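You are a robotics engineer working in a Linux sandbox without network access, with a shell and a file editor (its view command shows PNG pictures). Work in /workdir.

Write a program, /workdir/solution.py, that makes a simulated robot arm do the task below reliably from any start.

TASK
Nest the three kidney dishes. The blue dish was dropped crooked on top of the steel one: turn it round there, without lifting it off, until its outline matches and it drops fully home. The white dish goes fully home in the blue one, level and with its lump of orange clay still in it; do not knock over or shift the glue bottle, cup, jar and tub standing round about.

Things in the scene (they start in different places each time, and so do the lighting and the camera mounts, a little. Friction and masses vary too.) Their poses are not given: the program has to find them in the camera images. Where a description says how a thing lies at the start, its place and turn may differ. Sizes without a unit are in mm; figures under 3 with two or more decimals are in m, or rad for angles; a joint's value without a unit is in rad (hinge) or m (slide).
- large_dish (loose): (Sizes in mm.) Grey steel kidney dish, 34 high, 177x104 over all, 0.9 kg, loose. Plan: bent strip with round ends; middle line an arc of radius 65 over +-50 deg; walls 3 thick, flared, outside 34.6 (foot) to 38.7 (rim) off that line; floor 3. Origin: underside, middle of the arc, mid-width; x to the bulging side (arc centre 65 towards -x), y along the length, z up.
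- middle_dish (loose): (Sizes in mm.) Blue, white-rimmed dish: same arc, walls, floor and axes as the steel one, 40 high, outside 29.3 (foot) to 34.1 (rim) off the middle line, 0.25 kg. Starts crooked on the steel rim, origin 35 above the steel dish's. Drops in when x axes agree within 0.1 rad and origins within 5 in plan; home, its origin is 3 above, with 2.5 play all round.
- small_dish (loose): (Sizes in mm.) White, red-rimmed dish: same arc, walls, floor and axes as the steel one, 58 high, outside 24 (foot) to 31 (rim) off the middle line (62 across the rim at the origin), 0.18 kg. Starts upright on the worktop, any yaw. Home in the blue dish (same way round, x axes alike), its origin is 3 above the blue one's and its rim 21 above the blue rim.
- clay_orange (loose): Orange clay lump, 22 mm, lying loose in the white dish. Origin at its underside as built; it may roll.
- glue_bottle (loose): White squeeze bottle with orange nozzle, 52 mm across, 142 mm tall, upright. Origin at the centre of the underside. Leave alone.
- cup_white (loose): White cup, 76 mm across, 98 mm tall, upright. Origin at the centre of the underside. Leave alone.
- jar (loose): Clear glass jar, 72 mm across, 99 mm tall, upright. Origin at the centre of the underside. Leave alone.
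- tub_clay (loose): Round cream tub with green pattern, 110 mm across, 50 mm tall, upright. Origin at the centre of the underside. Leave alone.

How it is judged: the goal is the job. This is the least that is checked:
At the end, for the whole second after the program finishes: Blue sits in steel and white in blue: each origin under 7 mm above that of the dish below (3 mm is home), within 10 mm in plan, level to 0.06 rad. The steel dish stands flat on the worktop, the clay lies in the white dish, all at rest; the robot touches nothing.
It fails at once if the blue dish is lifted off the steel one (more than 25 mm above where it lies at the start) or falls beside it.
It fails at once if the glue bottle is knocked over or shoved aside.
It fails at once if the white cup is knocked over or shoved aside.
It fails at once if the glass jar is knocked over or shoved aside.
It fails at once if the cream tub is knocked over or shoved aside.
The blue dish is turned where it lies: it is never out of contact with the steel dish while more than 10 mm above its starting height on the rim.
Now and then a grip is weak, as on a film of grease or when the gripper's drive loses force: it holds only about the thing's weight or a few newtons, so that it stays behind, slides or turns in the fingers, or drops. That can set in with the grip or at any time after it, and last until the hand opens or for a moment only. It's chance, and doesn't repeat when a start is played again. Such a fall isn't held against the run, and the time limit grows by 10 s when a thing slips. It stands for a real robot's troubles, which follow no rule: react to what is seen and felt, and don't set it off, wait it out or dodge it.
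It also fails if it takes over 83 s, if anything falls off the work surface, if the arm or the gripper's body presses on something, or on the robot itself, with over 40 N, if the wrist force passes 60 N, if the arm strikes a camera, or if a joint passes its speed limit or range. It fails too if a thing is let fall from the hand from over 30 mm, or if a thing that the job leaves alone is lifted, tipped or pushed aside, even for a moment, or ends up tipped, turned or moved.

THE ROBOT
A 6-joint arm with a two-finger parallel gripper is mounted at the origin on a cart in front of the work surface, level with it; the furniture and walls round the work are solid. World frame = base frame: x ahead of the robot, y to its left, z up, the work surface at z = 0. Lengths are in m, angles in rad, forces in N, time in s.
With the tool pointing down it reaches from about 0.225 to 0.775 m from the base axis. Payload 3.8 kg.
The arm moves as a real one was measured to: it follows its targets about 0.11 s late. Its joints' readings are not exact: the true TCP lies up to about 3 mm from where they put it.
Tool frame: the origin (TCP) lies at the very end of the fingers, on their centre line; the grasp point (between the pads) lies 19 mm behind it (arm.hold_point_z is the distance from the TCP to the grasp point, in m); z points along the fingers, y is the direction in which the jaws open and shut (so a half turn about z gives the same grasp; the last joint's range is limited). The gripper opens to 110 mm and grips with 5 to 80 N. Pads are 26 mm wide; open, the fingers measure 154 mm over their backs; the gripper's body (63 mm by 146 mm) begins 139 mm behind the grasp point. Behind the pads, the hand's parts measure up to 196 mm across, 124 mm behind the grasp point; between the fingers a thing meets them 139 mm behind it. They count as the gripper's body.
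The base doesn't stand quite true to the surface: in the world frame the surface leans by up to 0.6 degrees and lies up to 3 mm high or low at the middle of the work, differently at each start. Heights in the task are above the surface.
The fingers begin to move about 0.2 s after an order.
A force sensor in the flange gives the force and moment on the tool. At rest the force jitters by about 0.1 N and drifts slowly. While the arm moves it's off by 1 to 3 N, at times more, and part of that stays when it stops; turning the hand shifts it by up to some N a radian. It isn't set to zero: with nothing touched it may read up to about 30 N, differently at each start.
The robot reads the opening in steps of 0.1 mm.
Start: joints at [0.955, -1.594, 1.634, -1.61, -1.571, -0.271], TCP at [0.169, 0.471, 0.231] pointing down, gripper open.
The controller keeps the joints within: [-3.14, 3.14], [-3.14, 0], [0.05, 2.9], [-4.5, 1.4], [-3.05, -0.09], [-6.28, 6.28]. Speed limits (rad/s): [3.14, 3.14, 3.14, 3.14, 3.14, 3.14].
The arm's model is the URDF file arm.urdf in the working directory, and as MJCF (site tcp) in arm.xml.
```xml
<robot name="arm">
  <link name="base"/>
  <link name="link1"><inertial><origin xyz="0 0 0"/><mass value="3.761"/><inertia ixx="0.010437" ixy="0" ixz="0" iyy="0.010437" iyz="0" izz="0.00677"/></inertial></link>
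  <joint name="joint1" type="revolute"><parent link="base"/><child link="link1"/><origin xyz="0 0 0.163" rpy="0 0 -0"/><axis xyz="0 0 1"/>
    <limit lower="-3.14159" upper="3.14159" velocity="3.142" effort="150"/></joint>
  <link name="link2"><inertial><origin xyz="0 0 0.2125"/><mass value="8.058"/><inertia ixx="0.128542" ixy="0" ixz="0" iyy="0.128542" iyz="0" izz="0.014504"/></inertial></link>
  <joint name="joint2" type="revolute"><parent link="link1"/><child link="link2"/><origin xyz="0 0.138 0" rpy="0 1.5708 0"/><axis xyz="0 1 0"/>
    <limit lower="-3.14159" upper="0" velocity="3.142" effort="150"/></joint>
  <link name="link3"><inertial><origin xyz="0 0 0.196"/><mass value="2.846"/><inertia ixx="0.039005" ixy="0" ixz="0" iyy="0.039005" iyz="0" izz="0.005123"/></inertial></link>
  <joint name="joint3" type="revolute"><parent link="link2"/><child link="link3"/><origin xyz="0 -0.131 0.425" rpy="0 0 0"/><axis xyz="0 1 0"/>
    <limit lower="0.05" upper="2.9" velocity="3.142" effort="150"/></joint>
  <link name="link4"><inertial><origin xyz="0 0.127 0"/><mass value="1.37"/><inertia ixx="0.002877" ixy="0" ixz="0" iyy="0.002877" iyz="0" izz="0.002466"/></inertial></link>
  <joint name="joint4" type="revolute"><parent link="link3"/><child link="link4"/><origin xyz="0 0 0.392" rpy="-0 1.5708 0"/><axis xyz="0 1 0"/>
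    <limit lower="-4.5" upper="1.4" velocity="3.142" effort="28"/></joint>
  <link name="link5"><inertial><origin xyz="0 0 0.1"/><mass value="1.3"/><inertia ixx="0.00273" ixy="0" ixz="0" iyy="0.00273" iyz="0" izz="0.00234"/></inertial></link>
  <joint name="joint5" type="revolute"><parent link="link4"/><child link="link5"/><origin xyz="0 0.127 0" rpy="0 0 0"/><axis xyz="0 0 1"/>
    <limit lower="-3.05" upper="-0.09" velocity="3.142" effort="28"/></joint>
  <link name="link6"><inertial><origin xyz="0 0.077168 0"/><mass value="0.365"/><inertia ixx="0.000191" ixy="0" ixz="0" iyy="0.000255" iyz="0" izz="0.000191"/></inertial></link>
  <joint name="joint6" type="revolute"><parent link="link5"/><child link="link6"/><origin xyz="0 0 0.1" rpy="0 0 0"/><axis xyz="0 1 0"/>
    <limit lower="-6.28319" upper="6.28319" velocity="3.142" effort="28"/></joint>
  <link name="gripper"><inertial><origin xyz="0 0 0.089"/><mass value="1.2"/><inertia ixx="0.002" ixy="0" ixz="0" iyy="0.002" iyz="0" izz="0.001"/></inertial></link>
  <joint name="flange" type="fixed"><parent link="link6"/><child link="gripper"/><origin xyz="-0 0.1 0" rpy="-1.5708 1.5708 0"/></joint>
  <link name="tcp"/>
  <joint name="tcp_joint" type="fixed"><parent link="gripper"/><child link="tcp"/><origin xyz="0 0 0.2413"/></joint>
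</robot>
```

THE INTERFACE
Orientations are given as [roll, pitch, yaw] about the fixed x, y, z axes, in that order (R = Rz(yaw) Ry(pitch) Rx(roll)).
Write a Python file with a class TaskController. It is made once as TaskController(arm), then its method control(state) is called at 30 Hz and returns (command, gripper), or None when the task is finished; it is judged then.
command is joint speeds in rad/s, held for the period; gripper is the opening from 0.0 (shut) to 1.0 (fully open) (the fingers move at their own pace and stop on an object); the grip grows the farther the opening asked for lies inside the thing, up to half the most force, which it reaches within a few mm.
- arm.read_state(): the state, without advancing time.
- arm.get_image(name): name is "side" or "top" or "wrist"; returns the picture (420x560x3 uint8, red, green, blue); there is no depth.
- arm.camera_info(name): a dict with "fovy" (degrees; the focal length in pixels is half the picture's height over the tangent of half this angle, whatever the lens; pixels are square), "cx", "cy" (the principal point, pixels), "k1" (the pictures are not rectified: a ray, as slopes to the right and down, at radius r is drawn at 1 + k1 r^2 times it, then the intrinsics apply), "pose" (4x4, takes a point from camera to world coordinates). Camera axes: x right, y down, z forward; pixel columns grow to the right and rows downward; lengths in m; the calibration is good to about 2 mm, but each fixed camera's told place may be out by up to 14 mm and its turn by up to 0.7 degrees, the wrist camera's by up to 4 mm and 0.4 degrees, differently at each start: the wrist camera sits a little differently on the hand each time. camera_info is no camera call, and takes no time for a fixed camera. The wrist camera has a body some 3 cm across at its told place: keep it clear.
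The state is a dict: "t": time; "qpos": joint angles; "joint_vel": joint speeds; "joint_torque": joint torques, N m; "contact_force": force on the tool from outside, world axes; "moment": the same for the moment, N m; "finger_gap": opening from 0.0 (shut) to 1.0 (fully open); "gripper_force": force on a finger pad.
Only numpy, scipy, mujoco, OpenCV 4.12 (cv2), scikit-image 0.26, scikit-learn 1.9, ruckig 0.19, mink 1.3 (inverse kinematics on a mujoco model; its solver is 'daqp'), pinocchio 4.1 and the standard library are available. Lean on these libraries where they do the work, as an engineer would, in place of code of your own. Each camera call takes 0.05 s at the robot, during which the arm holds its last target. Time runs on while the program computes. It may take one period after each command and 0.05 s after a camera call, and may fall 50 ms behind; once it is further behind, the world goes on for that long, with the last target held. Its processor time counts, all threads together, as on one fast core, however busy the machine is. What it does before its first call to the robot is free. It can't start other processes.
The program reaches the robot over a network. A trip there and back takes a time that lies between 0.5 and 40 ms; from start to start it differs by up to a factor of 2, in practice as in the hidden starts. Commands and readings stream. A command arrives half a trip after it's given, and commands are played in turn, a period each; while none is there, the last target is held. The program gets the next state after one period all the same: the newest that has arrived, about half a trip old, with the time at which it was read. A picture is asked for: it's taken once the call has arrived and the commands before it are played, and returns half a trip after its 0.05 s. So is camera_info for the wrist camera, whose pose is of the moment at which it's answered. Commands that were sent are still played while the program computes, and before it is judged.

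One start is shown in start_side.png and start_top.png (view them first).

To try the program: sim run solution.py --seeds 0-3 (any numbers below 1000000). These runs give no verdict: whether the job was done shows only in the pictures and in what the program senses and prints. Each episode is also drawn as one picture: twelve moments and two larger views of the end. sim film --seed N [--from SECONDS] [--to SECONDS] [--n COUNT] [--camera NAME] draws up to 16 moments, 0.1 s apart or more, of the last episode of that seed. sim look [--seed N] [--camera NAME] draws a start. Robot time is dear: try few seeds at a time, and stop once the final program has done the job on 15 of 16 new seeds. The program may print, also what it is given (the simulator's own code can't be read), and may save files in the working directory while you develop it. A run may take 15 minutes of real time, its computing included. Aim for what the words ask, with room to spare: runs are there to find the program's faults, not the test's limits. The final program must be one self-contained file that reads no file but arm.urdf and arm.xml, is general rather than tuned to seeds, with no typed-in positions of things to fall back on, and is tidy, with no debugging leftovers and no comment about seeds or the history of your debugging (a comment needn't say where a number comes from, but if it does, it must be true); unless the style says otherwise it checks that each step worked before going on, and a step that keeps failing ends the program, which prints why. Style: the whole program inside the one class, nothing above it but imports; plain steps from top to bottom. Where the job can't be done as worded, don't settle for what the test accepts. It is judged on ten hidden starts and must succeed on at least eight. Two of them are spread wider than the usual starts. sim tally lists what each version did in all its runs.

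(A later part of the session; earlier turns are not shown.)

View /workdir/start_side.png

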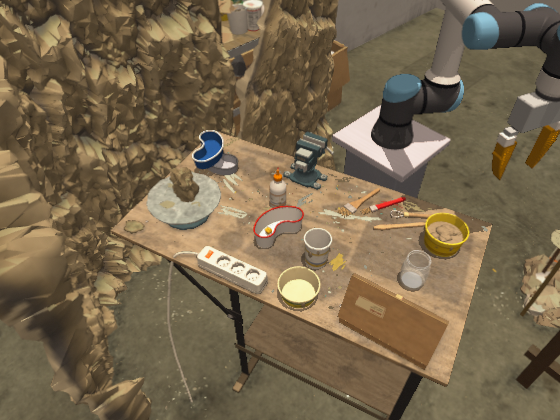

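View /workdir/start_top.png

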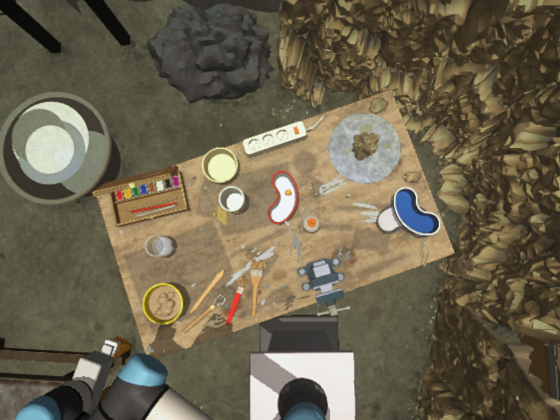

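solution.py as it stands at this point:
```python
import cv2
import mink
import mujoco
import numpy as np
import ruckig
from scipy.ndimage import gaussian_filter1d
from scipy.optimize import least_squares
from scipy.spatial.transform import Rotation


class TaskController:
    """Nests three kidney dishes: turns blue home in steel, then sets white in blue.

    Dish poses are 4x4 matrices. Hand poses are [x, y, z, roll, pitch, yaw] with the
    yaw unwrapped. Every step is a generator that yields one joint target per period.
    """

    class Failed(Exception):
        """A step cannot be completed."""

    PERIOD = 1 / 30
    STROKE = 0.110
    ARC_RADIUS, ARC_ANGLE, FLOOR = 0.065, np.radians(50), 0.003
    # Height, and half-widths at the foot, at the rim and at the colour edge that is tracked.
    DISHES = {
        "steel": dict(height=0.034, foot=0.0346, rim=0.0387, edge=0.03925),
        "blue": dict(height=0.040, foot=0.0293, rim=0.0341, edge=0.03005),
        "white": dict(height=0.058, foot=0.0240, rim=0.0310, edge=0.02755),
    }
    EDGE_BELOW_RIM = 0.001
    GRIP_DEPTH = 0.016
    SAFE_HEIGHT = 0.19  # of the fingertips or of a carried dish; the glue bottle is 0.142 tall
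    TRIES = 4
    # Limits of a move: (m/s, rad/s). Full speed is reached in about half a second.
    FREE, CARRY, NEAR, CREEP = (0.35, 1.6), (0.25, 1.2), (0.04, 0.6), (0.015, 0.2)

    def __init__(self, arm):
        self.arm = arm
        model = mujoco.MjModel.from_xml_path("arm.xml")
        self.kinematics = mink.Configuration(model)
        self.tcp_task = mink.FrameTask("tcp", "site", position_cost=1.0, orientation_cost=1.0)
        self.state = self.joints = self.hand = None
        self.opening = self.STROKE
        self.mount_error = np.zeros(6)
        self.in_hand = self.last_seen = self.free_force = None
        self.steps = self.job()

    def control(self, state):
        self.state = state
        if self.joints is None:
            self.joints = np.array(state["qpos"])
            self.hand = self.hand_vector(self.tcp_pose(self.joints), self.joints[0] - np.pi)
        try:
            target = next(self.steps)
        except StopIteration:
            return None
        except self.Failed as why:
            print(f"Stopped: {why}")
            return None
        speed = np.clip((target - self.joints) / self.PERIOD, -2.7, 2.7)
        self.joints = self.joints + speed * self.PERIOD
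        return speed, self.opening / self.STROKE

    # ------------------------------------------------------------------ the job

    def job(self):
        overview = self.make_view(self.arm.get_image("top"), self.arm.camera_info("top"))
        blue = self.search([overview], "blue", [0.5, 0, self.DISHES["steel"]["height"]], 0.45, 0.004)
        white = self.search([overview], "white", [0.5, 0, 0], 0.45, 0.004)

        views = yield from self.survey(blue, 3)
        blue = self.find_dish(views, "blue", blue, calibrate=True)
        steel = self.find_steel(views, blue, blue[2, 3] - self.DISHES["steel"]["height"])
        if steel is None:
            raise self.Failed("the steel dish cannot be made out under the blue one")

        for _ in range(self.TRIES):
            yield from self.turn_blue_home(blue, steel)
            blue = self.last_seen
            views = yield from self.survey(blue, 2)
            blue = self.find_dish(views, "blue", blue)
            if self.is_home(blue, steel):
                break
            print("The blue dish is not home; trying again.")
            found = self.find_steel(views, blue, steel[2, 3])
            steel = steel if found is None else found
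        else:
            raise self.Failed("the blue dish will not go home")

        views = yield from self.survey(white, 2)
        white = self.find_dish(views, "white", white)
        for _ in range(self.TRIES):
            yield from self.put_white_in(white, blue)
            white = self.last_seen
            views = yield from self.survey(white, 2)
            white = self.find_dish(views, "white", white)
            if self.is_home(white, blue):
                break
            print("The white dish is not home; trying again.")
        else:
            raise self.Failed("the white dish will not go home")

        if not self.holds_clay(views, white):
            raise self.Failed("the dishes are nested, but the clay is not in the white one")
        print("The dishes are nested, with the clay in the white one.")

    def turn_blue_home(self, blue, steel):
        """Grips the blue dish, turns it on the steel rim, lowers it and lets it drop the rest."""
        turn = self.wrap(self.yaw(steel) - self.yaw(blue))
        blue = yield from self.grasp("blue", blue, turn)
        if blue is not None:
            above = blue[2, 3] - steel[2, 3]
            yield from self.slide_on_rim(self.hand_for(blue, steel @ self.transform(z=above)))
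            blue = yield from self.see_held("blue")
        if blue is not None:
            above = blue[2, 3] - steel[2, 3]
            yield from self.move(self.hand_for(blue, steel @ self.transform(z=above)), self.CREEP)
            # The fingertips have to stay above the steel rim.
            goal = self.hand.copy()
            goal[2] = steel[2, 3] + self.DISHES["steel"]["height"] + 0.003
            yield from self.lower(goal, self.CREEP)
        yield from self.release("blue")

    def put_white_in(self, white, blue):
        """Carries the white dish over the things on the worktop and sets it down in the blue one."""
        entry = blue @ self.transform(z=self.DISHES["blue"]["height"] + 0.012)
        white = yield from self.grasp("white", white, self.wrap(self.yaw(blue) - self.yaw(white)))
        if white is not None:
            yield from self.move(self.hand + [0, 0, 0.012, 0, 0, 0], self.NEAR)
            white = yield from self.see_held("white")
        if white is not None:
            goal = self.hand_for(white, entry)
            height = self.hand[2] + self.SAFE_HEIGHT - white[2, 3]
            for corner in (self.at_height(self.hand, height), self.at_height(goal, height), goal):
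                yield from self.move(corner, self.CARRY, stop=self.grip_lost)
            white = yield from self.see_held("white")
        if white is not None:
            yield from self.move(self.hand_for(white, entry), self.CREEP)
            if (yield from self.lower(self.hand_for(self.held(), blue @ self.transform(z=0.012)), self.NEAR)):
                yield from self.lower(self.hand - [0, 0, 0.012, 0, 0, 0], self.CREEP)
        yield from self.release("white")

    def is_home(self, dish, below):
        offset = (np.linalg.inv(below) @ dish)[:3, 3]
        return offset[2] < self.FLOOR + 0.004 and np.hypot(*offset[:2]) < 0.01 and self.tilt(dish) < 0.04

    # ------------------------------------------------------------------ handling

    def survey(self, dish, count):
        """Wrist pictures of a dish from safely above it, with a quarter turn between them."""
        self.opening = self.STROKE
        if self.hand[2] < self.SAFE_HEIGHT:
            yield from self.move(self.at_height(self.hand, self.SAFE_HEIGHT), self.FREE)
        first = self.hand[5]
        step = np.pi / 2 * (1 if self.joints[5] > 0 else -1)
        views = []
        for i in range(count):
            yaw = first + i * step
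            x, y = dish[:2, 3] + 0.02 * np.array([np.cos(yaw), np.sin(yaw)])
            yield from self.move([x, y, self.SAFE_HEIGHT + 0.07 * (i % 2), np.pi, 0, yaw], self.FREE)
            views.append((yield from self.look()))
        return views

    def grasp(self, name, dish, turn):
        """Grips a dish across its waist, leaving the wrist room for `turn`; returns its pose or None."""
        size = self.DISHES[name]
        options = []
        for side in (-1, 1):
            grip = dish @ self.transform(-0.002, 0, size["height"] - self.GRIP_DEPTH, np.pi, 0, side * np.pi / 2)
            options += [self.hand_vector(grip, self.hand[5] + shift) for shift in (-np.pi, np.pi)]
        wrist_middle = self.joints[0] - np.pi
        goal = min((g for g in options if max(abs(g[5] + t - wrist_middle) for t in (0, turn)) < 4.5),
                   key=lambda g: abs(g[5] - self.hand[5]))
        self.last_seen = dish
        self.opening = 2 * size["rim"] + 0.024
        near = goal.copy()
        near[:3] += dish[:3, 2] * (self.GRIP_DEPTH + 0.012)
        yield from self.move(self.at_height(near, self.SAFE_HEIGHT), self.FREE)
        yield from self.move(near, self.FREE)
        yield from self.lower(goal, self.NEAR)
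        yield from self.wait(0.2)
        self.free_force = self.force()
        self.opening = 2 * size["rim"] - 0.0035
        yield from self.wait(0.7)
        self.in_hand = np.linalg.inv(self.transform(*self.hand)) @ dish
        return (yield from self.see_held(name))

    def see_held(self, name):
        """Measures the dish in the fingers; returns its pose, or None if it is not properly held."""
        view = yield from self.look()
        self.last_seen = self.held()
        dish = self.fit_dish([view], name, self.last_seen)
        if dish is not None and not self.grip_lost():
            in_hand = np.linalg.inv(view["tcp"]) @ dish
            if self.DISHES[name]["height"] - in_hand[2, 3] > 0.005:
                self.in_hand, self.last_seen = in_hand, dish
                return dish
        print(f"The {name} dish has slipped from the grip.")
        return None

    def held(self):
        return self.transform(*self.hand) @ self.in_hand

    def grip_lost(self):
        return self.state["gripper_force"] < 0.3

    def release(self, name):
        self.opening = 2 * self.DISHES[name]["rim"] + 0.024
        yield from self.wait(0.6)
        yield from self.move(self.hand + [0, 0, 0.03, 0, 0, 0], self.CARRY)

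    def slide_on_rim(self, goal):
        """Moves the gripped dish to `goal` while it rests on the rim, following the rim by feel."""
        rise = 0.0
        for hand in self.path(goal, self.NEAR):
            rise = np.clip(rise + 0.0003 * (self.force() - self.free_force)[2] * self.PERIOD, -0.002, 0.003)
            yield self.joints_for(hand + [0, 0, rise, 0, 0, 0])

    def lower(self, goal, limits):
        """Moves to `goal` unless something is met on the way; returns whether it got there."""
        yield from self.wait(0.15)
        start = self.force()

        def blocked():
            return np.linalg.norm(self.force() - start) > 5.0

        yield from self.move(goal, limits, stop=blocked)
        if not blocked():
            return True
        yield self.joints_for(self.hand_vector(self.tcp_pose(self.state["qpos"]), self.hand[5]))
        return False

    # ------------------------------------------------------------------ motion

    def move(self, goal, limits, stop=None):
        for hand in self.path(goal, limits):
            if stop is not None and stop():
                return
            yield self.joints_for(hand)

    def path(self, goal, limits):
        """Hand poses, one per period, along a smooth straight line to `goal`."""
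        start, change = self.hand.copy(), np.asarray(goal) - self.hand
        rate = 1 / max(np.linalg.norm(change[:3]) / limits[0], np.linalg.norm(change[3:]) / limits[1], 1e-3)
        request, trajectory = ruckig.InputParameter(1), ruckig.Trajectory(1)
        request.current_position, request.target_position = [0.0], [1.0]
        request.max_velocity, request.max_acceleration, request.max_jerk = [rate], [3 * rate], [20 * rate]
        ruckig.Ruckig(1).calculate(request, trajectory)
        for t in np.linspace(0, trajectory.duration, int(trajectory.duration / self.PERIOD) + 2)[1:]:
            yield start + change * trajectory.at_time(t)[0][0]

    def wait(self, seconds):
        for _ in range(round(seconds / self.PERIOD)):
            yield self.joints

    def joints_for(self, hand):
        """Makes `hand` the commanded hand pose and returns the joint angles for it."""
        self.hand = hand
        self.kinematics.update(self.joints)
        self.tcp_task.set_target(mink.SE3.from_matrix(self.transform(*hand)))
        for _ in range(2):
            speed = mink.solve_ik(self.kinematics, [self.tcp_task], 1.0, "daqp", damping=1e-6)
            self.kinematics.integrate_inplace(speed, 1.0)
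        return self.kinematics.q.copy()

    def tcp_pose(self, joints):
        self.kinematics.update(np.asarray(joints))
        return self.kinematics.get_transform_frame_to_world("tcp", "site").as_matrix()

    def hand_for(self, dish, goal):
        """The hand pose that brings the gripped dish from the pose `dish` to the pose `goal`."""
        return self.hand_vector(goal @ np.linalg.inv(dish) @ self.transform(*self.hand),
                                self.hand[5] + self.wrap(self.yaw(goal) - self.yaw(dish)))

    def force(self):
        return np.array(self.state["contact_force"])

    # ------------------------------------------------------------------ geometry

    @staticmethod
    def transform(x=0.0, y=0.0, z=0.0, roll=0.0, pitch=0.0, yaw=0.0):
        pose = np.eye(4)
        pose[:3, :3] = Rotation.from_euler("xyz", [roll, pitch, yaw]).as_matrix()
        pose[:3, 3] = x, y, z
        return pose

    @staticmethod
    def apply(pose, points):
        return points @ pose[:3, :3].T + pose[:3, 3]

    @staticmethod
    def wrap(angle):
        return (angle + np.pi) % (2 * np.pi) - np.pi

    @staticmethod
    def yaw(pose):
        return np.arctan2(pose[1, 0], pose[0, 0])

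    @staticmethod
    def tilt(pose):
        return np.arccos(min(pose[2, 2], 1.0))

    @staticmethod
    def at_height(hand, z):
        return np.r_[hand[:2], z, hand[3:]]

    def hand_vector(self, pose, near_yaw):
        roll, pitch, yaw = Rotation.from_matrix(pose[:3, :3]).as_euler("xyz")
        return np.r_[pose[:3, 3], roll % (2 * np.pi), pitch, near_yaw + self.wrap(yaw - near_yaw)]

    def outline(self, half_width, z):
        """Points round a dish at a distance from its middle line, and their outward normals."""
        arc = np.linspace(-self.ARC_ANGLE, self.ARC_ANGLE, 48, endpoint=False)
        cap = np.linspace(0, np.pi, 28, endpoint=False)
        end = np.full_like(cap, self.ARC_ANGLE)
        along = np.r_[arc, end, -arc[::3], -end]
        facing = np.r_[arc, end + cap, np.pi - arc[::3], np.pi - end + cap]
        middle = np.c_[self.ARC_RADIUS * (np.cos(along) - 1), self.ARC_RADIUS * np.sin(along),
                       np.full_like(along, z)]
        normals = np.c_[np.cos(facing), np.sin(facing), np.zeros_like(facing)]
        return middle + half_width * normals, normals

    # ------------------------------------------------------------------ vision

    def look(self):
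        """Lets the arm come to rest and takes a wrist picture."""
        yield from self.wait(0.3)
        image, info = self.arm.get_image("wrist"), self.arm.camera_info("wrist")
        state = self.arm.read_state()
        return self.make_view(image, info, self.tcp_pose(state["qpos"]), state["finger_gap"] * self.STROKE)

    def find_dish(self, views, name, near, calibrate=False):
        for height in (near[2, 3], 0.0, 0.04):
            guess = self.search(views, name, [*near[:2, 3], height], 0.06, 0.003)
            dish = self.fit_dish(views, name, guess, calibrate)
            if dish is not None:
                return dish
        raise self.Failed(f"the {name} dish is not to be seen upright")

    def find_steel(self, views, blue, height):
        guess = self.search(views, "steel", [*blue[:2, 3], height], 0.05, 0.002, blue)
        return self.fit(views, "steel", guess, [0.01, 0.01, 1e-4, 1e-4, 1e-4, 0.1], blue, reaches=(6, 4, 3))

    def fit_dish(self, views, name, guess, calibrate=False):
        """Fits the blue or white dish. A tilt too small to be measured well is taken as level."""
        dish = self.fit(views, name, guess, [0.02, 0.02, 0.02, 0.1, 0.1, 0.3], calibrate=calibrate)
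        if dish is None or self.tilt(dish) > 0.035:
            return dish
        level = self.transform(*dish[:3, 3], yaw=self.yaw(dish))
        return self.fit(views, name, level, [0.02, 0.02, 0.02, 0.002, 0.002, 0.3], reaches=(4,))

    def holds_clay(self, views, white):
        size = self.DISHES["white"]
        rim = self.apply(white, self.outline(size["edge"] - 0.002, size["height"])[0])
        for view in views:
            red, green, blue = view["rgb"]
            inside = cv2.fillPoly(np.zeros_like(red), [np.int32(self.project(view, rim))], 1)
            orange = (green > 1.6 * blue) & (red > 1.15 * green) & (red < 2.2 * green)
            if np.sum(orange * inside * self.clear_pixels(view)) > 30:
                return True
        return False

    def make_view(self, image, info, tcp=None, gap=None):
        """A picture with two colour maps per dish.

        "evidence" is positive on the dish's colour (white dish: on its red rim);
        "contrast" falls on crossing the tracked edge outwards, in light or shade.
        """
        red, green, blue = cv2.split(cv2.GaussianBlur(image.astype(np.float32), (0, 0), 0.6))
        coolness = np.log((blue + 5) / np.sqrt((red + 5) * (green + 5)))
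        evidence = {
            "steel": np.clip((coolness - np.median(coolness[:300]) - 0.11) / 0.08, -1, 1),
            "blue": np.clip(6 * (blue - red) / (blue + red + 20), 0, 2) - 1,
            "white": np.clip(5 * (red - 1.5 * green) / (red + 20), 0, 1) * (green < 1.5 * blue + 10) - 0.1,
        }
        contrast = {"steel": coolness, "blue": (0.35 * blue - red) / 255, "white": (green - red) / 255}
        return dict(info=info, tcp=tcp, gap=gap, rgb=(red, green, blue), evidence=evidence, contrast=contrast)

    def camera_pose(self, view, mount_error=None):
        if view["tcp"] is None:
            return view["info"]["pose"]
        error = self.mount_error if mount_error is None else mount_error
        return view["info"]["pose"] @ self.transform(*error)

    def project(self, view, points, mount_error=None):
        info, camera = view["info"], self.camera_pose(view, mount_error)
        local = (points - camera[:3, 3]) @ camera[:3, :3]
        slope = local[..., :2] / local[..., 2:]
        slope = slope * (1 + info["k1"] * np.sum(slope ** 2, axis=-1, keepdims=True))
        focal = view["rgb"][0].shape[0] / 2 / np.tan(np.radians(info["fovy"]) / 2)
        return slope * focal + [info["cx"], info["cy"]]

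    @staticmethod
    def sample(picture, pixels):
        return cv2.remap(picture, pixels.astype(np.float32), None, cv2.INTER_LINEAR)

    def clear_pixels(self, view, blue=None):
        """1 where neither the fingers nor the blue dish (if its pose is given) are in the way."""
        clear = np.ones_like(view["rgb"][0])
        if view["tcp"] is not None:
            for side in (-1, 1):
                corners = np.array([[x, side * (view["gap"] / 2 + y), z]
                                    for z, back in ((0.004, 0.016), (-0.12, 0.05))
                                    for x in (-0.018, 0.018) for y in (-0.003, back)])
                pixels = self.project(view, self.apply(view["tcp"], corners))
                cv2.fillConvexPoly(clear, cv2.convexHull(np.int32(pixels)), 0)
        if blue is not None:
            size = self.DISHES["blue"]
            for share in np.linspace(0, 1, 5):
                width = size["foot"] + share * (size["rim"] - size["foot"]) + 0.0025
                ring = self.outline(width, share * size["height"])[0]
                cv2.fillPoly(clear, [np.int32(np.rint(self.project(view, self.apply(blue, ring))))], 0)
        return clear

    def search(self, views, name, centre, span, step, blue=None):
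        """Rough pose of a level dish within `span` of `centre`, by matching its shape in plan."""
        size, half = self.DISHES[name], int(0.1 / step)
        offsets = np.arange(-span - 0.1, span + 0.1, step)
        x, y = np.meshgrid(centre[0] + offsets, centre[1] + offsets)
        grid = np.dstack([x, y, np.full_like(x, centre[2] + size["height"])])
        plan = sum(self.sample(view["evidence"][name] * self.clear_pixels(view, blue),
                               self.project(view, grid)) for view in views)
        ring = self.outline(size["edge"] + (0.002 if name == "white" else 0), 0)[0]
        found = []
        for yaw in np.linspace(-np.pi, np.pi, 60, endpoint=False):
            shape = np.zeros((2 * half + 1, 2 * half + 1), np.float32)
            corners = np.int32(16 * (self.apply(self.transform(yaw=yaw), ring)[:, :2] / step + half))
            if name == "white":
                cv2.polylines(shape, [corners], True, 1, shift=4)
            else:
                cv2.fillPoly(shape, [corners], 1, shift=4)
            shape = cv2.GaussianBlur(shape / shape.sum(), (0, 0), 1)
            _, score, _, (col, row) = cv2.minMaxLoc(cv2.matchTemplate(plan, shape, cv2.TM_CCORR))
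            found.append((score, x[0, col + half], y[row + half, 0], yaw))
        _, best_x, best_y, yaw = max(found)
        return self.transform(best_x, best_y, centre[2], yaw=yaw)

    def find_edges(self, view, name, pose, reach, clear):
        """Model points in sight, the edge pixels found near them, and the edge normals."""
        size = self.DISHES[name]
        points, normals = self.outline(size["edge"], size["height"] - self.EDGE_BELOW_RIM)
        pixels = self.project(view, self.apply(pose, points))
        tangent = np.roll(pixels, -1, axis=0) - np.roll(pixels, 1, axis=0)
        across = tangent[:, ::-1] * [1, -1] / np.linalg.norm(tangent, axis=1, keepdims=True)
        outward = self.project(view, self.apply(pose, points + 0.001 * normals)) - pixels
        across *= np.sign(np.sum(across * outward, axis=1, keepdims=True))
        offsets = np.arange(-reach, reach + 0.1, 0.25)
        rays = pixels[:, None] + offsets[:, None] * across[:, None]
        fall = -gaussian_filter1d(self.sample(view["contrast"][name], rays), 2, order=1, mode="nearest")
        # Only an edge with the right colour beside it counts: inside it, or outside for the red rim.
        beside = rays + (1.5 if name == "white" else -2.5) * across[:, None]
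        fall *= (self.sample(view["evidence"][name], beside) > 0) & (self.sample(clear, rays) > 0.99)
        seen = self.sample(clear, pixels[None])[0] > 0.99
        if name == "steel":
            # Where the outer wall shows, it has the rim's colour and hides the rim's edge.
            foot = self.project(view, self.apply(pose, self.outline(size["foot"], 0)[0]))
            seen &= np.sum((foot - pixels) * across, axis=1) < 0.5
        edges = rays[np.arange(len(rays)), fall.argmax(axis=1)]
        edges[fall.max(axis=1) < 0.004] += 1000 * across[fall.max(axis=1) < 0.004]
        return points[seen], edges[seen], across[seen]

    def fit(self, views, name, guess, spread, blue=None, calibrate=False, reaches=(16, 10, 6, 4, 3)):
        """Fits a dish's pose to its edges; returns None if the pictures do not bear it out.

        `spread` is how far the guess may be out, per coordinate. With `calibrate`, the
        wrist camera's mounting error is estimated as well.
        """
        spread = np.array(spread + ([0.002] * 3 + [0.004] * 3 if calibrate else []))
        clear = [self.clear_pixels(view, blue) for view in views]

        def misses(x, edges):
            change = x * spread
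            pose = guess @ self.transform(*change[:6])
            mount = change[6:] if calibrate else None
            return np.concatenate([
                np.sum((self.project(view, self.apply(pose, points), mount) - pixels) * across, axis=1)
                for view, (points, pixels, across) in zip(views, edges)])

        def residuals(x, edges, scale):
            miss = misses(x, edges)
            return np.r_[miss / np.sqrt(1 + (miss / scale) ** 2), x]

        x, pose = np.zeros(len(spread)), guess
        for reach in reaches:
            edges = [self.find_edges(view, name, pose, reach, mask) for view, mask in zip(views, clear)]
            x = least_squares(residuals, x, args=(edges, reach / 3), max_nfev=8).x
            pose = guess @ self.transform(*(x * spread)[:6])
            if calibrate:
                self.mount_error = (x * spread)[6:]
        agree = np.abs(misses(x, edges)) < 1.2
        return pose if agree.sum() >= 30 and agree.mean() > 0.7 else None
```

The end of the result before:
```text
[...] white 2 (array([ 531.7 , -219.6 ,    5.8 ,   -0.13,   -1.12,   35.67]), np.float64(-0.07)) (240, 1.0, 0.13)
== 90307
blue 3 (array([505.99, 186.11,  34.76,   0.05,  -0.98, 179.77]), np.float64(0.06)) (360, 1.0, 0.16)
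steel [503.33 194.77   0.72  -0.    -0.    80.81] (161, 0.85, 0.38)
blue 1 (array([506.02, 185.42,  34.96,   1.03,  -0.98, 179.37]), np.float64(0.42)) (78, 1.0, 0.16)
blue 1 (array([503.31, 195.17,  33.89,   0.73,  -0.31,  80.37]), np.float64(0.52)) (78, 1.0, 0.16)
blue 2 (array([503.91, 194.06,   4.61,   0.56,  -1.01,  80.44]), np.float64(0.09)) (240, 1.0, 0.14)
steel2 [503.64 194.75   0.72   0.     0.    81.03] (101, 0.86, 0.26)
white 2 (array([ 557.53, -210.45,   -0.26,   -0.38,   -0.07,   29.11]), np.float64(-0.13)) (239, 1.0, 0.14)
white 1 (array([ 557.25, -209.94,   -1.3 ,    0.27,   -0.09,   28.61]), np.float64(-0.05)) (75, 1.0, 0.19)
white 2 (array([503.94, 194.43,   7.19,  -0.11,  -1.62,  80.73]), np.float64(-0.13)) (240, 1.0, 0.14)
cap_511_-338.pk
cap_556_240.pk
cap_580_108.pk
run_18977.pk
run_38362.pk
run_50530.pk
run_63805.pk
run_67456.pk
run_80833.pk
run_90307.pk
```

```bash
cd /workdir; python - <<'E'
s=open('solution.py').read()
s=s.replace("edge=0.03005","edge=0.03015").replace("edge=0.02755","edge=0.02745")
s=s.replace("    GRIP_DEPTH = 0.016\n","    GRIP_DEPTH = 0.015  # fingertips below the rim\n    SQUEEZE = 0.0042  # opening asked for, inside the rim's width\n    TIP_CLEARANCE = 0.008  # fingertips above the rim of the dish below\n")
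a=s.index("    def job("); b=s.index("    # ------------------------------------------------------------------ motion")
s=s[:a]+'''    def job(self):
        # Find the dishes roughly from the top camera.
        overview = self.make_view(self.arm.get_image("top"), self.arm.camera_info("top"))
        blue = self.search([overview], "blue", [0.5, 0, self.DISHES["steel"]["height"]], 0.45, 0.004)
        white = self.search([overview], "white", [0.5, 0, 0], 0.45, 0.004)

        # Measure the stack with the wrist camera, calibrating its mount on the way.
        views = yield from self.survey(blue, 3)
        blue = self.find_dish(views, "blue", blue, calibrate=True)
        self.worktop = blue[2, 3] - self.DISHES["steel"]["height"]
        steel = self.find_steel(views, blue)
        if steel is None:
            raise self.Failed("the steel dish cannot be made out under the blue one")

        # Turn the blue dish home.
        for _ in range(self.TRIES):
            yield from self.turn_blue_home(blue, steel)
            views = yield from self.survey(self.last_seen, 2)
            blue = self.find_dish(views, "blue", self.last_seen)
            seen = self.find_steel(views, blue)
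            steel = steel if seen is None else seen
            if self.is_home(blue, steel):
                break
            print("The blue dish is not home yet.")
        else:
            raise self.Failed("the blue dish will not go home")

        # Set the white dish in the blue one.
        views = yield from self.survey(white, 2)
        white = self.find_dish(views, "white", white)
        for _ in range(self.TRIES):
            yield from self.put_white_in(white, blue)
            views = yield from self.survey(self.last_seen, 2)
            white = self.find_dish(views, "white", self.last_seen)
            if self.is_home(white, blue):
                break
            print("The white dish is not home yet.")
        else:
            raise self.Failed("the white dish will not go home")

        if not self.holds_clay(views, white):
            raise self.Failed("the dishes are nested, but the clay is not in the white one")
        print("The dishes are nested, with the clay in the white one.")

    def turn_blue_home(self, blue, steel):
        """Grips the blue dish, turns it on the steel rim, lowers it and lets it drop the rest."""
        rim = self.DISHES["steel"]["height"]
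        lowest = steel[2, 3] + rim + self.TIP_CLEARANCE
        yield from self.grasp("blue", blue, self.wrap(self.yaw(steel) - self.yaw(blue)), lowest)
        if not (yield from self.holds_well("blue")):
            return (yield from self.release("blue"))

        # A dish that has dipped into the steel one is first tipped back level onto the rim.
        if self.tilt(self.held()) > self.LEVEL:
            level = self.transform(*self.held()[:2, 3], steel[2, 3] + rim, yaw=self.yaw(self.held()))
            yield from self.move(self.hand_for(level), self.NEAR)

        yield from self.slide_on_rim(self.at_height(self.hand_for(steel), self.hand[2]))
        if (yield from self.holds("blue")):
            yield from self.move(self.at_height(self.hand_for(steel), self.hand[2]), self.CREEP)
            yield from self.lower(self.at_height(self.hand, lowest), self.CREEP)
        yield from self.release("blue")

    def put_white_in(self, white, blue):
        """Carries the white dish over the things on the worktop and sets it down in the blue one."""
        rim = self.DISHES["blue"]["height"]
        lowest = blue[2, 3] + rim + self.TIP_CLEARANCE
        on_stack = np.linalg.norm(white[:2, 3] - blue[:2, 3]) < 0.06
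        yield from self.grasp("white", white, self.wrap(self.yaw(blue) - self.yaw(white)),
                              lowest if on_stack else self.worktop + 0.015)
        yield from self.move(self.hand + [0, 0, 0.006, 0, 0, 0], self.NEAR)
        if not (yield from self.holds_well("white")):
            return (yield from self.release("white"))

        entry = blue @ self.transform(z=rim + 0.015)
        goal = self.hand_for(entry)
        height = max(self.hand[2], goal[2]) + 0.02 if on_stack else goal[2] + self.SAFE_HEIGHT - entry[2, 3]
        for corner in (self.at_height(self.hand, height), self.at_height(goal, height), goal):
            while not (yield from self.move(corner, self.CARRY, stop=self.hand_empty)):
                if not (yield from self.holds("white")):
                    return (yield from self.release("white"))

        if (yield from self.holds("white")):
            yield from self.move(self.hand_for(entry), self.NEAR)
            home = self.hand_for(blue @ self.transform(z=self.FLOOR))
            home[2] = max(home[2], lowest)
            if (yield from self.lower(home + [0, 0, 0.008, 0, 0, 0], self.NEAR)):
                yield from self.lower(home, self.CREEP)
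        yield from self.release("white")

    def is_home(self, dish, below):
        x, y, z = (np.linalg.inv(below) @ dish)[:3, 3]
        return z < self.FLOOR + 0.0035 and np.hypot(x, y) < 0.008 and self.tilt(dish) < self.LEVEL

    # ------------------------------------------------------------------ handling

    def survey(self, dish, count):
        """Wrist pictures of a dish from safely above it, with a quarter turn between them."""
        if self.hand[2] < self.SAFE_HEIGHT:
            yield from self.move(self.at_height(self.hand, self.SAFE_HEIGHT), self.FREE)
        self.opening = self.STROKE
        first = self.hand[5]
        step = np.pi / 2 * (1 if self.joints[5] > 0 else -1)
        views = []
        for i in range(count):
            yaw = first + i * step
            x, y = dish[:2, 3] + 0.02 * np.array([np.cos(yaw), np.sin(yaw)])
            yield from self.move([x, y, self.SAFE_HEIGHT + 0.07 * (i % 2), np.pi, 0, yaw], self.FREE)
            views.append((yield from self.look()))
        return views

    def grasp(self, name, dish, turn, lowest):
        """Grips a dish across its waist, no lower than `lowest`, leaving the wrist room for `turn`."""
        size = self.DISHES[name]
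        options = []
        for side in (-1, 1):
            # The pad bridges the hollow side, so the middle of the grip lies a little towards it.
            grip = dish @ self.transform(-0.002, 0, size["height"] - self.GRIP_DEPTH, np.pi, 0, side * np.pi / 2)
            options += [self.hand_vector(grip, self.hand[5] + shift) for shift in (-np.pi, np.pi)]
        wrist_middle = self.joints[0] - np.pi
        options = [g for g in options if max(abs(g[5] + t - wrist_middle) for t in (0, turn)) < 4.5]
        goal = min(options, key=lambda g: abs(g[5] - self.hand[5]))
        goal[2] = max(goal[2], lowest)
        near = goal + np.r_[dish[:3, 2] * (self.GRIP_DEPTH + 0.015), 0, 0, 0]

        self.opening = 2 * size["rim"] + 0.024
        yield from self.move(self.at_height(near, self.SAFE_HEIGHT), self.FREE)
        yield from self.move(near, self.FREE)
        yield from self.lower(goal, self.NEAR)
        yield from self.wait(0.2)
        self.free_force = self.force()
        self.opening = 2 * size["rim"] - self.SQUEEZE
        yield from self.wait(0.6)
        self.in_hand = np.linalg.inv(self.transform(*self.hand)) @ dish

    def holds(self, name):
        """Whether the dish is in the fingers; if so, measures afresh how it sits there."""
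        view = yield from self.look()
        if self.hand_empty():
            print(f"The {name} dish has slipped from the fingers.")
            return False
        dish = self.fit_dish([view], name, self.held())
        if dish is not None:
            self.in_hand = np.linalg.inv(view["tcp"]) @ dish
        return True

    def holds_well(self, name):
        """Whether the dish is in the fingers, squeezed firmly and has not slid or turned in them."""
        expected = self.in_hand
        if not (yield from self.holds(name)):
            return False
        slip = np.linalg.inv(expected) @ self.in_hand
        if self.state["gripper_force"] < 8 or slip[2, 3] < -0.004 or self.tilt(slip) > 0.15:
            print(f"The grip on the {name} dish is weak.")
            return False
        return True

    def held(self):
        return self.transform(*self.hand) @ self.in_hand

    def hand_empty(self):
        return self.state["gripper_force"] < 0.3

    def release(self, name):
        self.last_seen = self.held()
        self.opening = 2 * self.DISHES[name]["rim"] + 0.024
        yield from self.wait(0.6)

    def slide_on_rim(self, goal):
        """Moves the gripped dish to `goal` while it rests on the rim, following the rim by feel."""
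        rise = 0.0
        for hand in self.path(goal, self.NEAR):
            pressing = (self.force() - self.free_force)[2]
            rise = np.clip(rise + 0.0003 * pressing * self.PERIOD, -0.002, 0.003)
            yield self.joints_for(hand + [0, 0, rise, 0, 0, 0])

    def lower(self, goal, limits):
        """Moves to `goal` unless something is met on the way; returns whether it got there."""
        yield from self.wait(0.15)
        start = self.force()
        if (yield from self.move(goal, limits, stop=lambda: np.linalg.norm(self.force() - start) > 5.0)):
            return True
        yield self.joints_for(self.hand_vector(self.tcp_pose(self.state["qpos"]), self.hand[5]))
        return False

'''+s[b:]
s=s.replace('''        for hand in self.path(goal, limits):
            if stop is not None and stop():
                return
            yield self.joints_for(hand)
''','''        """Moves the hand to `goal` unless `stop()` comes true; returns whether it got there."""
        for hand in self.path(goal, limits):
            if stop is not None and stop():
                return False
            yield self.joints_for(hand)
        return True
''')
a=s.index("    def hand_for("); b=s.index("    def force(")
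s=s[:a]+'''    def hand_for(self, dish):
        """The hand pose that brings the gripped dish to the pose `dish`, turning the short way."""
        turn = self.wrap(self.yaw(dish) - self.yaw(self.held()))
        return self.hand_vector(dish @ np.linalg.inv(self.in_hand), self.hand[5] + turn)

'''+s[b:]
a=s.index("    def find_dish("); b=s.index("    def holds_clay(")
s=s[:a]+'''    def find_dish(self, views, name, near, calibrate=False):
        """The pose of the blue or white dish, on the worktop or on the stack, close to `near`."""
        for height in (min(near[2, 3], 0.04), 0.0, 0.02, 0.045):
            guess = self.search(views, name, [*near[:2, 3], height], 0.1, 0.003)
            dish = self.fit_dish(views, name, guess, calibrate)
            if dish is not None and dish[2, 3] > self.worktop - 0.015 and self.tilt(dish) < 0.7:
                return dish
        raise self.Failed(f"the {name} dish is not to be seen upright")

    def find_steel(self, views, blue):
        """The pose of the steel dish, flat on the worktop under the blue one, or None."""
        guess = self.search(views, "steel", [*blue[:2, 3], self.worktop], 0.05, 0.002, blue)
        return self.fit(views, "steel", guess, [0.01, 0.01, 1e-4, 1e-4, 1e-4, 0.1], blue, reaches=(6, 4, 3))

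    def fit_dish(self, views, name, guess, calibrate=False):
        """Fits the blue or white dish. A tilt too small to be measured well is taken as level."""
        dish = self.fit(views, name, guess, [0.02, 0.02, 0.02, 0.1, 0.1, 0.3], calibrate=calibrate)
        if dish is None or self.tilt(dish) > self.LEVEL:
            return dish
        level = self.transform(*dish[:3, 3], yaw=self.yaw(dish))
        return self.fit(views, name, level, [0.02, 0.02, 0.02, 0.002, 0.002, 0.3], reaches=(4,))

'''+s[b:]
s=s.replace("    TRIES = 4\n","    LEVEL = 0.045  # a dish tilted less than this counts as level\n    TRIES = 4\n")
s=s.replace("        self.mount_error = np.zeros(6)\n","        self.mount_error = np.zeros(6)\n        self.worktop = 0.0\n")
s=s.replace("agree.mean() > 0.7 else",'agree.mean() > (0.65 if name == "steel" else 0.85) else')
open('solution.py','w').write(s)
s=open('devtail.py').read()
a=s.index("    def see_held"); b=s.index("    def is_home")
s=s[:a]+'''    def holds(s,n):
        o=s.in_hand; r=yield from super().holds(n); s.P('held',n,r,'NOFIT' if o is s.in_hand else vec(s.in_hand),'gap %.1f F %.1f'%(s.state['finger_gap']*110,s.state['gripper_force'])); return r
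'''+s[b:]
open('devtail.py','w').write(s)

import pickle,cv2,numpy as np
from solution import *
B,W,L=pickle.load(open('d/cap_556_240.pk','rb')); c=TaskController(None)
top=c.make_view(L[0]['im'],L[0]['info']); side=c.make_view(L[1]['im'],L[1]['info'])
out=[]
for v,l in ((top,L[0]),(side,L[1])):
    im=cv2.resize(l['im'][...,::-1],None,fx=4,fy=4,interpolation=cv2.INTER_CUBIC)
    for xy in ((.37,-.04),(.40,-.03),(.76,-.19)):
        for z,col in ((0,(255,255,255)),(.1,(0,255,0)),(.15,(0,255,255)),(.2,(0,0,255))):
            cv2.circle(im,tuple(np.int32(c.project(v,np.array([*xy,z]))*4)),4,col,-1)
    out.append(im[400:1300,1050:1750] if v is top else im[300:1200,550:1450])
cv2.imwrite('g.png',np.hstack(out))
E
```

View /workdir/g.png

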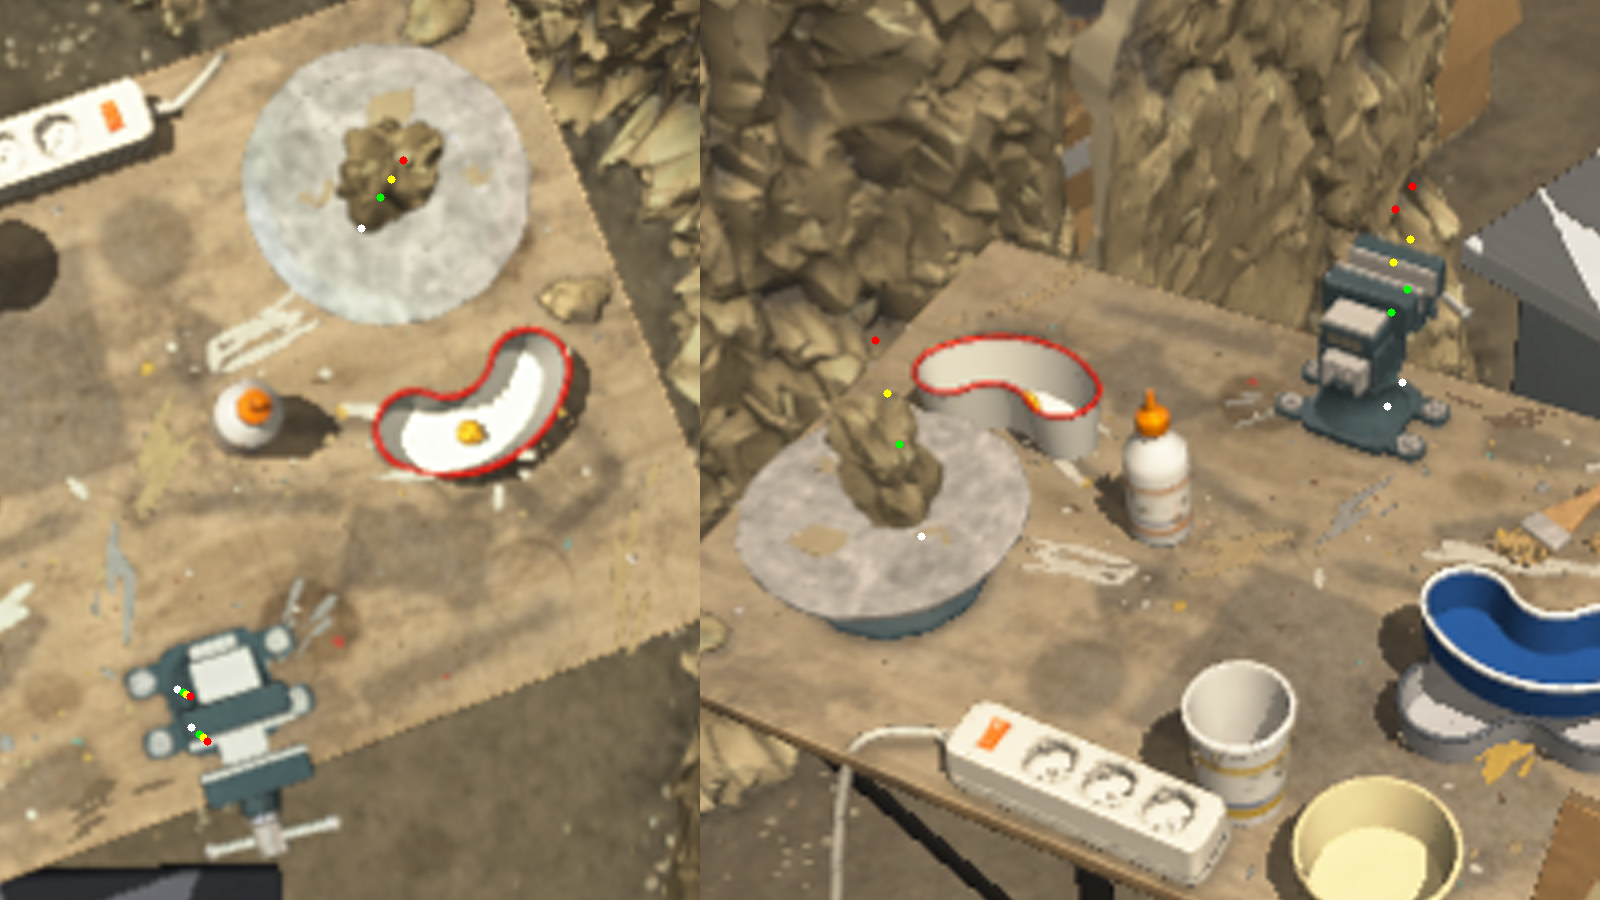

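```bash
cd /workdir; python - <<'E'
s=open('solution.py').read()
s=s.replace("SAFE_HEIGHT = 0.19","SAFE_HEIGHT = 0.18")
a=s.index("        entry = blue @"); b=s.index("    def is_home")
s=s[:a]+'''        # Up, across, and down to just above the blue rim, checking the dish in the hand on the way.
        entry = blue @ self.transform(z=rim + 0.015)
        height = max(white[2, 3], entry[2, 3]) + 0.02 if on_stack else self.SAFE_HEIGHT
        up = self.hand + [0, 0, height - self.held()[2, 3], 0, 0, 0]
        above = self.transform(z=height - entry[2, 3]) @ entry
        arrived = ((yield from self.carry(up))
                   and (yield from self.carry(self.hand_for(above))) and (yield from self.holds("white"))
                   and (yield from self.carry(self.hand_for(entry))) and (yield from self.holds("white")))

        if arrived:
            yield from self.move(self.hand_for(entry), self.NEAR)
            home = self.hand_for(blue @ self.transform(z=self.FLOOR))
            home[2] = max(home[2], lowest)
            if (yield from self.lower(home + [0, 0, 0.006, 0, 0, 0], self.NEAR)):
                yield from self.lower(home, self.CREEP)
        yield from self.release("white")

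'''+s[b:]
s=s.replace('''    def slide_on_rim(''','''    def carry(self, goal):
        """Moves the hand with the white dish to `goal`; returns False if the dish is lost."""
        while not (yield from self.move(goal, self.CARRY, stop=self.hand_empty)):
            if not (yield from self.holds("white")):
                return False
        return True

    def slide_on_rim(''')
open('solution.py','w').write(s)
E
cat solution.py devtail.py > dev.py; sim run dev.py --seeds 4,5,9,10,11,12
```

```text
seed 4: ran (8.47 s, 0.45 s of it while the program computed)
  peaks (forces smoothed over 0.04 s; joint_speed as a share of its limit): {'wrist_N': 1.59, 'joint_speed': 0.52}
  printed:
    6.9 find blue [486.9, -198.4, 34.6, 0.0, 0.0, 40.5]
    6.9 steel None mount [-2.1  2.3  0.6  1.8  0.8  0.7]
    Stopped: the steel dish cannot be made out under the blue one
    tag 63805
seed 5: ran (47.28 s, 0.77 s of it while the program computed)
  peaks (forces smoothed over 0.04 s; joint_speed as a share of its limit): {'wrist_N': 2.92, 'joint_speed': 0.52}
  printed:
    7.2 find blue [518.4, -303.3, 27.6, -0.0, -0.0, 167.9]
    7.2 steel [519.1, -305.3, -6.4, 0.0, -0.0, 5.0] mount [-2.8  3.9  0.9 -0.7 -0.8  0.4]
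    11.3 held blue True [-0.8, -2.0, 24.5, -180.0, 0.0, -90.1] gap 65.0 F 37.7
    16.6 slide Fz -2.8..1.5 dz 0.0..0.4
    16.9 held blue True [-0.7, -2.0, 24.4, 180.0, 0.0, -90.1] gap 64.8 F 37.7
    23.1 find blue [517.4, -305.8, -3.0, 0.0, 0.0, 4.5]
    23.1 steel None mount [-2.8  3.9  0.9 -0.7 -0.8  0.4]
    23.1 home? [-1.7, -0.3, 3.4, 0.0, 0.0, -0.5]
    27.7 find white [512.6, 277.4, -1.3, 0.0, -0.0, 60.4]
    32.9 held white True [-0.4, 1.8, 43.4, 180.0, 0.0, 90.4] gap 58.6 F 34.4
    37.3 held white True [-0.4, 1.8, 43.4, 180.0, 0.0, 90.4] gap 58.6 F 34.4
    38.7 held white True [-0.5, 1.9, 43.3, 180.0, 0.1, 90.4] gap 58.6 F 34.4
    45.8 find white [516.4, -305.8, 1.3, 0.0, 0.0, 4.3]
    45.8 home? [-1.0, 0.1, 4.3, 0.0, -0.0, -0.2]
    The dishes are nested, with the clay in the white one.
    tag 1683
seed 9: ran (8.97 s, 0.78 s of it while the program computed)
  peaks (forces smoothed over 0.04 s; joint_speed as a share of its limit): {'wrist_N': 1.57, 'joint_speed': 0.52}
  printed:
    Stopped: the blue dish is not to be seen upright
    tag 83132
seed 10: ran (45.73 s, 0.69 s of it while the program computed)
  peaks (forces smoothed over 0.04 s; joint_speed as a share of its limit): {'wrist_N': 3.03, 'joint_speed': 0.52}
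  printed:
    6.3 find blue [527.7, 52.7, 32.9, 0.0, 0.0, 50.1]
    6.3 steel [523.9, 56.9, -1.1, 0.0, -0.0, -149.3] mount [ 0.5 -0.2 -0.1  2.2  2.1  0.4]
    11.1 held blue True [-0.2, 1.6, 25.2, 180.0, -0.0, 90.1] gap 65.0 F 37.8
    16.4 slide Fz -3.7..2.5 dz -0.3..0.2
    16.7 held blue True [0.0, 1.7, 25.3, 180.0, -0.0, 90.1] gap 65.0 F 37.7
    22.9 find blue [525.7, 57.6, 2.2, -0.0, -0.0, -149.3]
    22.9 steel [524.3, 57.1, -1.1, -0.0, -0.0, -149.0] mount [ 0.5 -0.2 -0.1  2.2  2.1  0.4]
    22.9 home? [-1.4, 0.3, 3.3, -0.0, -0.0, -0.3]
    26.6 find white [531.4, -250.6, -2.0, 0.0, -0.0, 78.4]
    31.7 held white True [0.1, 1.5, 43.5, 180.0, -0.0, 90.1] gap 58.6 F 34.4
    35.7 held white True [0.3, 1.5, 43.9, -179.9, -0.0, 90.1] gap 58.6 F 34.4
    37.1 held white True [0.4, 1.6, 44.0, -179.9, -0.1, 90.1] gap 58.6 F 34.4
    44.2 find white [526.4, 58.1, 5.9, -0.0, -0.0, -149.0]
    44.2 home? [-0.9, -0.1, 3.7, -0.0, -0.0, 0.3]
    The dishes are nested, with the clay in the white one.
    tag 6453
seed 11: ran (45.07 s, 0.72 s of it while the program computed)
  peaks (forces smoothed over 0.04 s; joint_speed as a share of its limit): {'wrist_N': 3.33, 'joint_speed': 0.52}
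  printed:
    6.1 find blue [499.4, 118.0, 29.7, 4.5, -5.9, -43.2]
    6.1 steel [496.7, 122.9, -4.3, 0.0, -0.0, 96.7] mount [-2.8 -0.9 -0.3  2.8 -4.4 -0.4]
    10.5 held blue True [-0.1, 2.6, 25.1, 179.1, 0.9, 89.7] gap 65.0 F 37.6
    15.8 slide Fz -3.5..1.3 dz -1.5..0.0
    16.1 held blue True [-0.2, 2.6, 25.0, 179.1, 0.9, 89.7] gap 64.8 F 37.5
    22.3 find blue [496.7, 121.8, -2.0, 0.0, -0.0, 97.2]
    22.3 steel [496.9, 122.7, -4.3, -0.0, 0.0, 96.9] mount [-2.8 -0.9 -0.3  2.8 -4.4 -0.4]
    22.3 home? [-0.9, 0.2, 2.3, 0.0, -0.0, 0.4]
    26.4 find white [537.6, -282.4, -4.4, -0.0, -0.0, 56.9]
    31.4 held white True [0.1, 2.0, 44.0, 180.0, -0.0, 90.4] gap 58.6 F 34.4
    35.1 held white True [0.1, 1.9, 43.9, 179.9, -0.0, 90.3] gap 58.6 F 34.4
    36.5 held white True [0.0, 1.9, 43.9, 179.9, -0.0, 90.3] gap 58.6 F 34.4
    43.6 find white [496.8, 120.6, 1.4, -0.0, 0.0, 97.3]
    43.6 home? [-1.2, 0.1, 3.4, -0.0, 0.0, 0.1]
    The dishes are nested, with the clay in the white one.
    tag 58425
seed 12: ran (56.02 s, 0.93 s of it while the program computed)
  peaks (forces smoothed over 0.04 s; joint_speed as a share of its limit): {'wrist_N': 2.94, 'joint_speed': 0.52}
  printed:
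    6.4 find blue [636.1, 129.2, 37.1, 0.0, -0.0, -156.5]
    6.4 steel [648.2, 120.6, 3.1, 0.0, -0.0, -25.2] mount [-1.5  2.8  0.8  1.3  1.2  0.6]
    10.9 held blue True [-0.4, -2.1, 25.8, -180.0, -0.0, -90.3] gap 64.8 F 36.8
    15.3 slide Fz -3.0..0.8 dz -0.4..0.0
    15.6 held blue True [-0.4, -2.2, 26.0, -179.9, -0.0, -90.4] gap 64.8 F 36.8
    21.8 find blue [646.6, 120.5, 6.9, -0.0, -0.0, -25.7]
    21.8 steel [647.8, 119.9, 3.1, -0.0, -0.0, -26.1] mount [-1.5  2.8  0.8  1.3  1.2  0.6]
    21.8 home? [-1.3, -0.0, 3.8, -0.0, -0.0, 0.4]
    25.5 find white [536.8, -164.9, 2.9, 0.0, 0.0, 168.1]
    31.9 held white True [0.0, -1.7, 49.1, -180.0, -0.0, -90.0] gap 60.0 F 4.7
    The grip on the white dish is weak.
    36.1 find white [536.9, -164.7, 3.2, 0.0, -0.0, 168.2]
    36.1 home? [24.7, -304.6, -3.7, 0.0, -0.0, -166.1]
    The white dish is not home yet.
    41.6 held white True [-0.1, -1.8, 43.4, -180.0, -0.0, -89.9] gap 58.3 F 19.0
    46.1 held white True [-0.1, -2.0, 43.6, -180.0, -0.0, -90.1] gap 58.3 F 19.0
    47.5 held white True [-0.1, -2.0, 43.6, -180.0, 0.0, -90.1] gap 58.3 F 19.0
    54.5 find white [645.4, 121.0, 9.9, 0.0, -0.0, -25.8]
    54.5 home? [-1.3, -0.0, 3.0, 0.0, -0.0, -0.1]
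    The dishes are nested, with the clay in the white one.
    tag 29220
seed 4 drawn, picture: /workdir/pics/film_20_4.png
seed 5 drawn, picture: /workdir/pics/film_20_5.png
seed 9 drawn, picture: /workdir/pics/film_20_9.png
seed 10 drawn, picture: /workdir/pics/film_20_10.png
seed 11 drawn, picture: /workdir/pics/film_20_11.png
seed 12 drawn, picture: /workdir/pics/film_20_12.png
6 run
```

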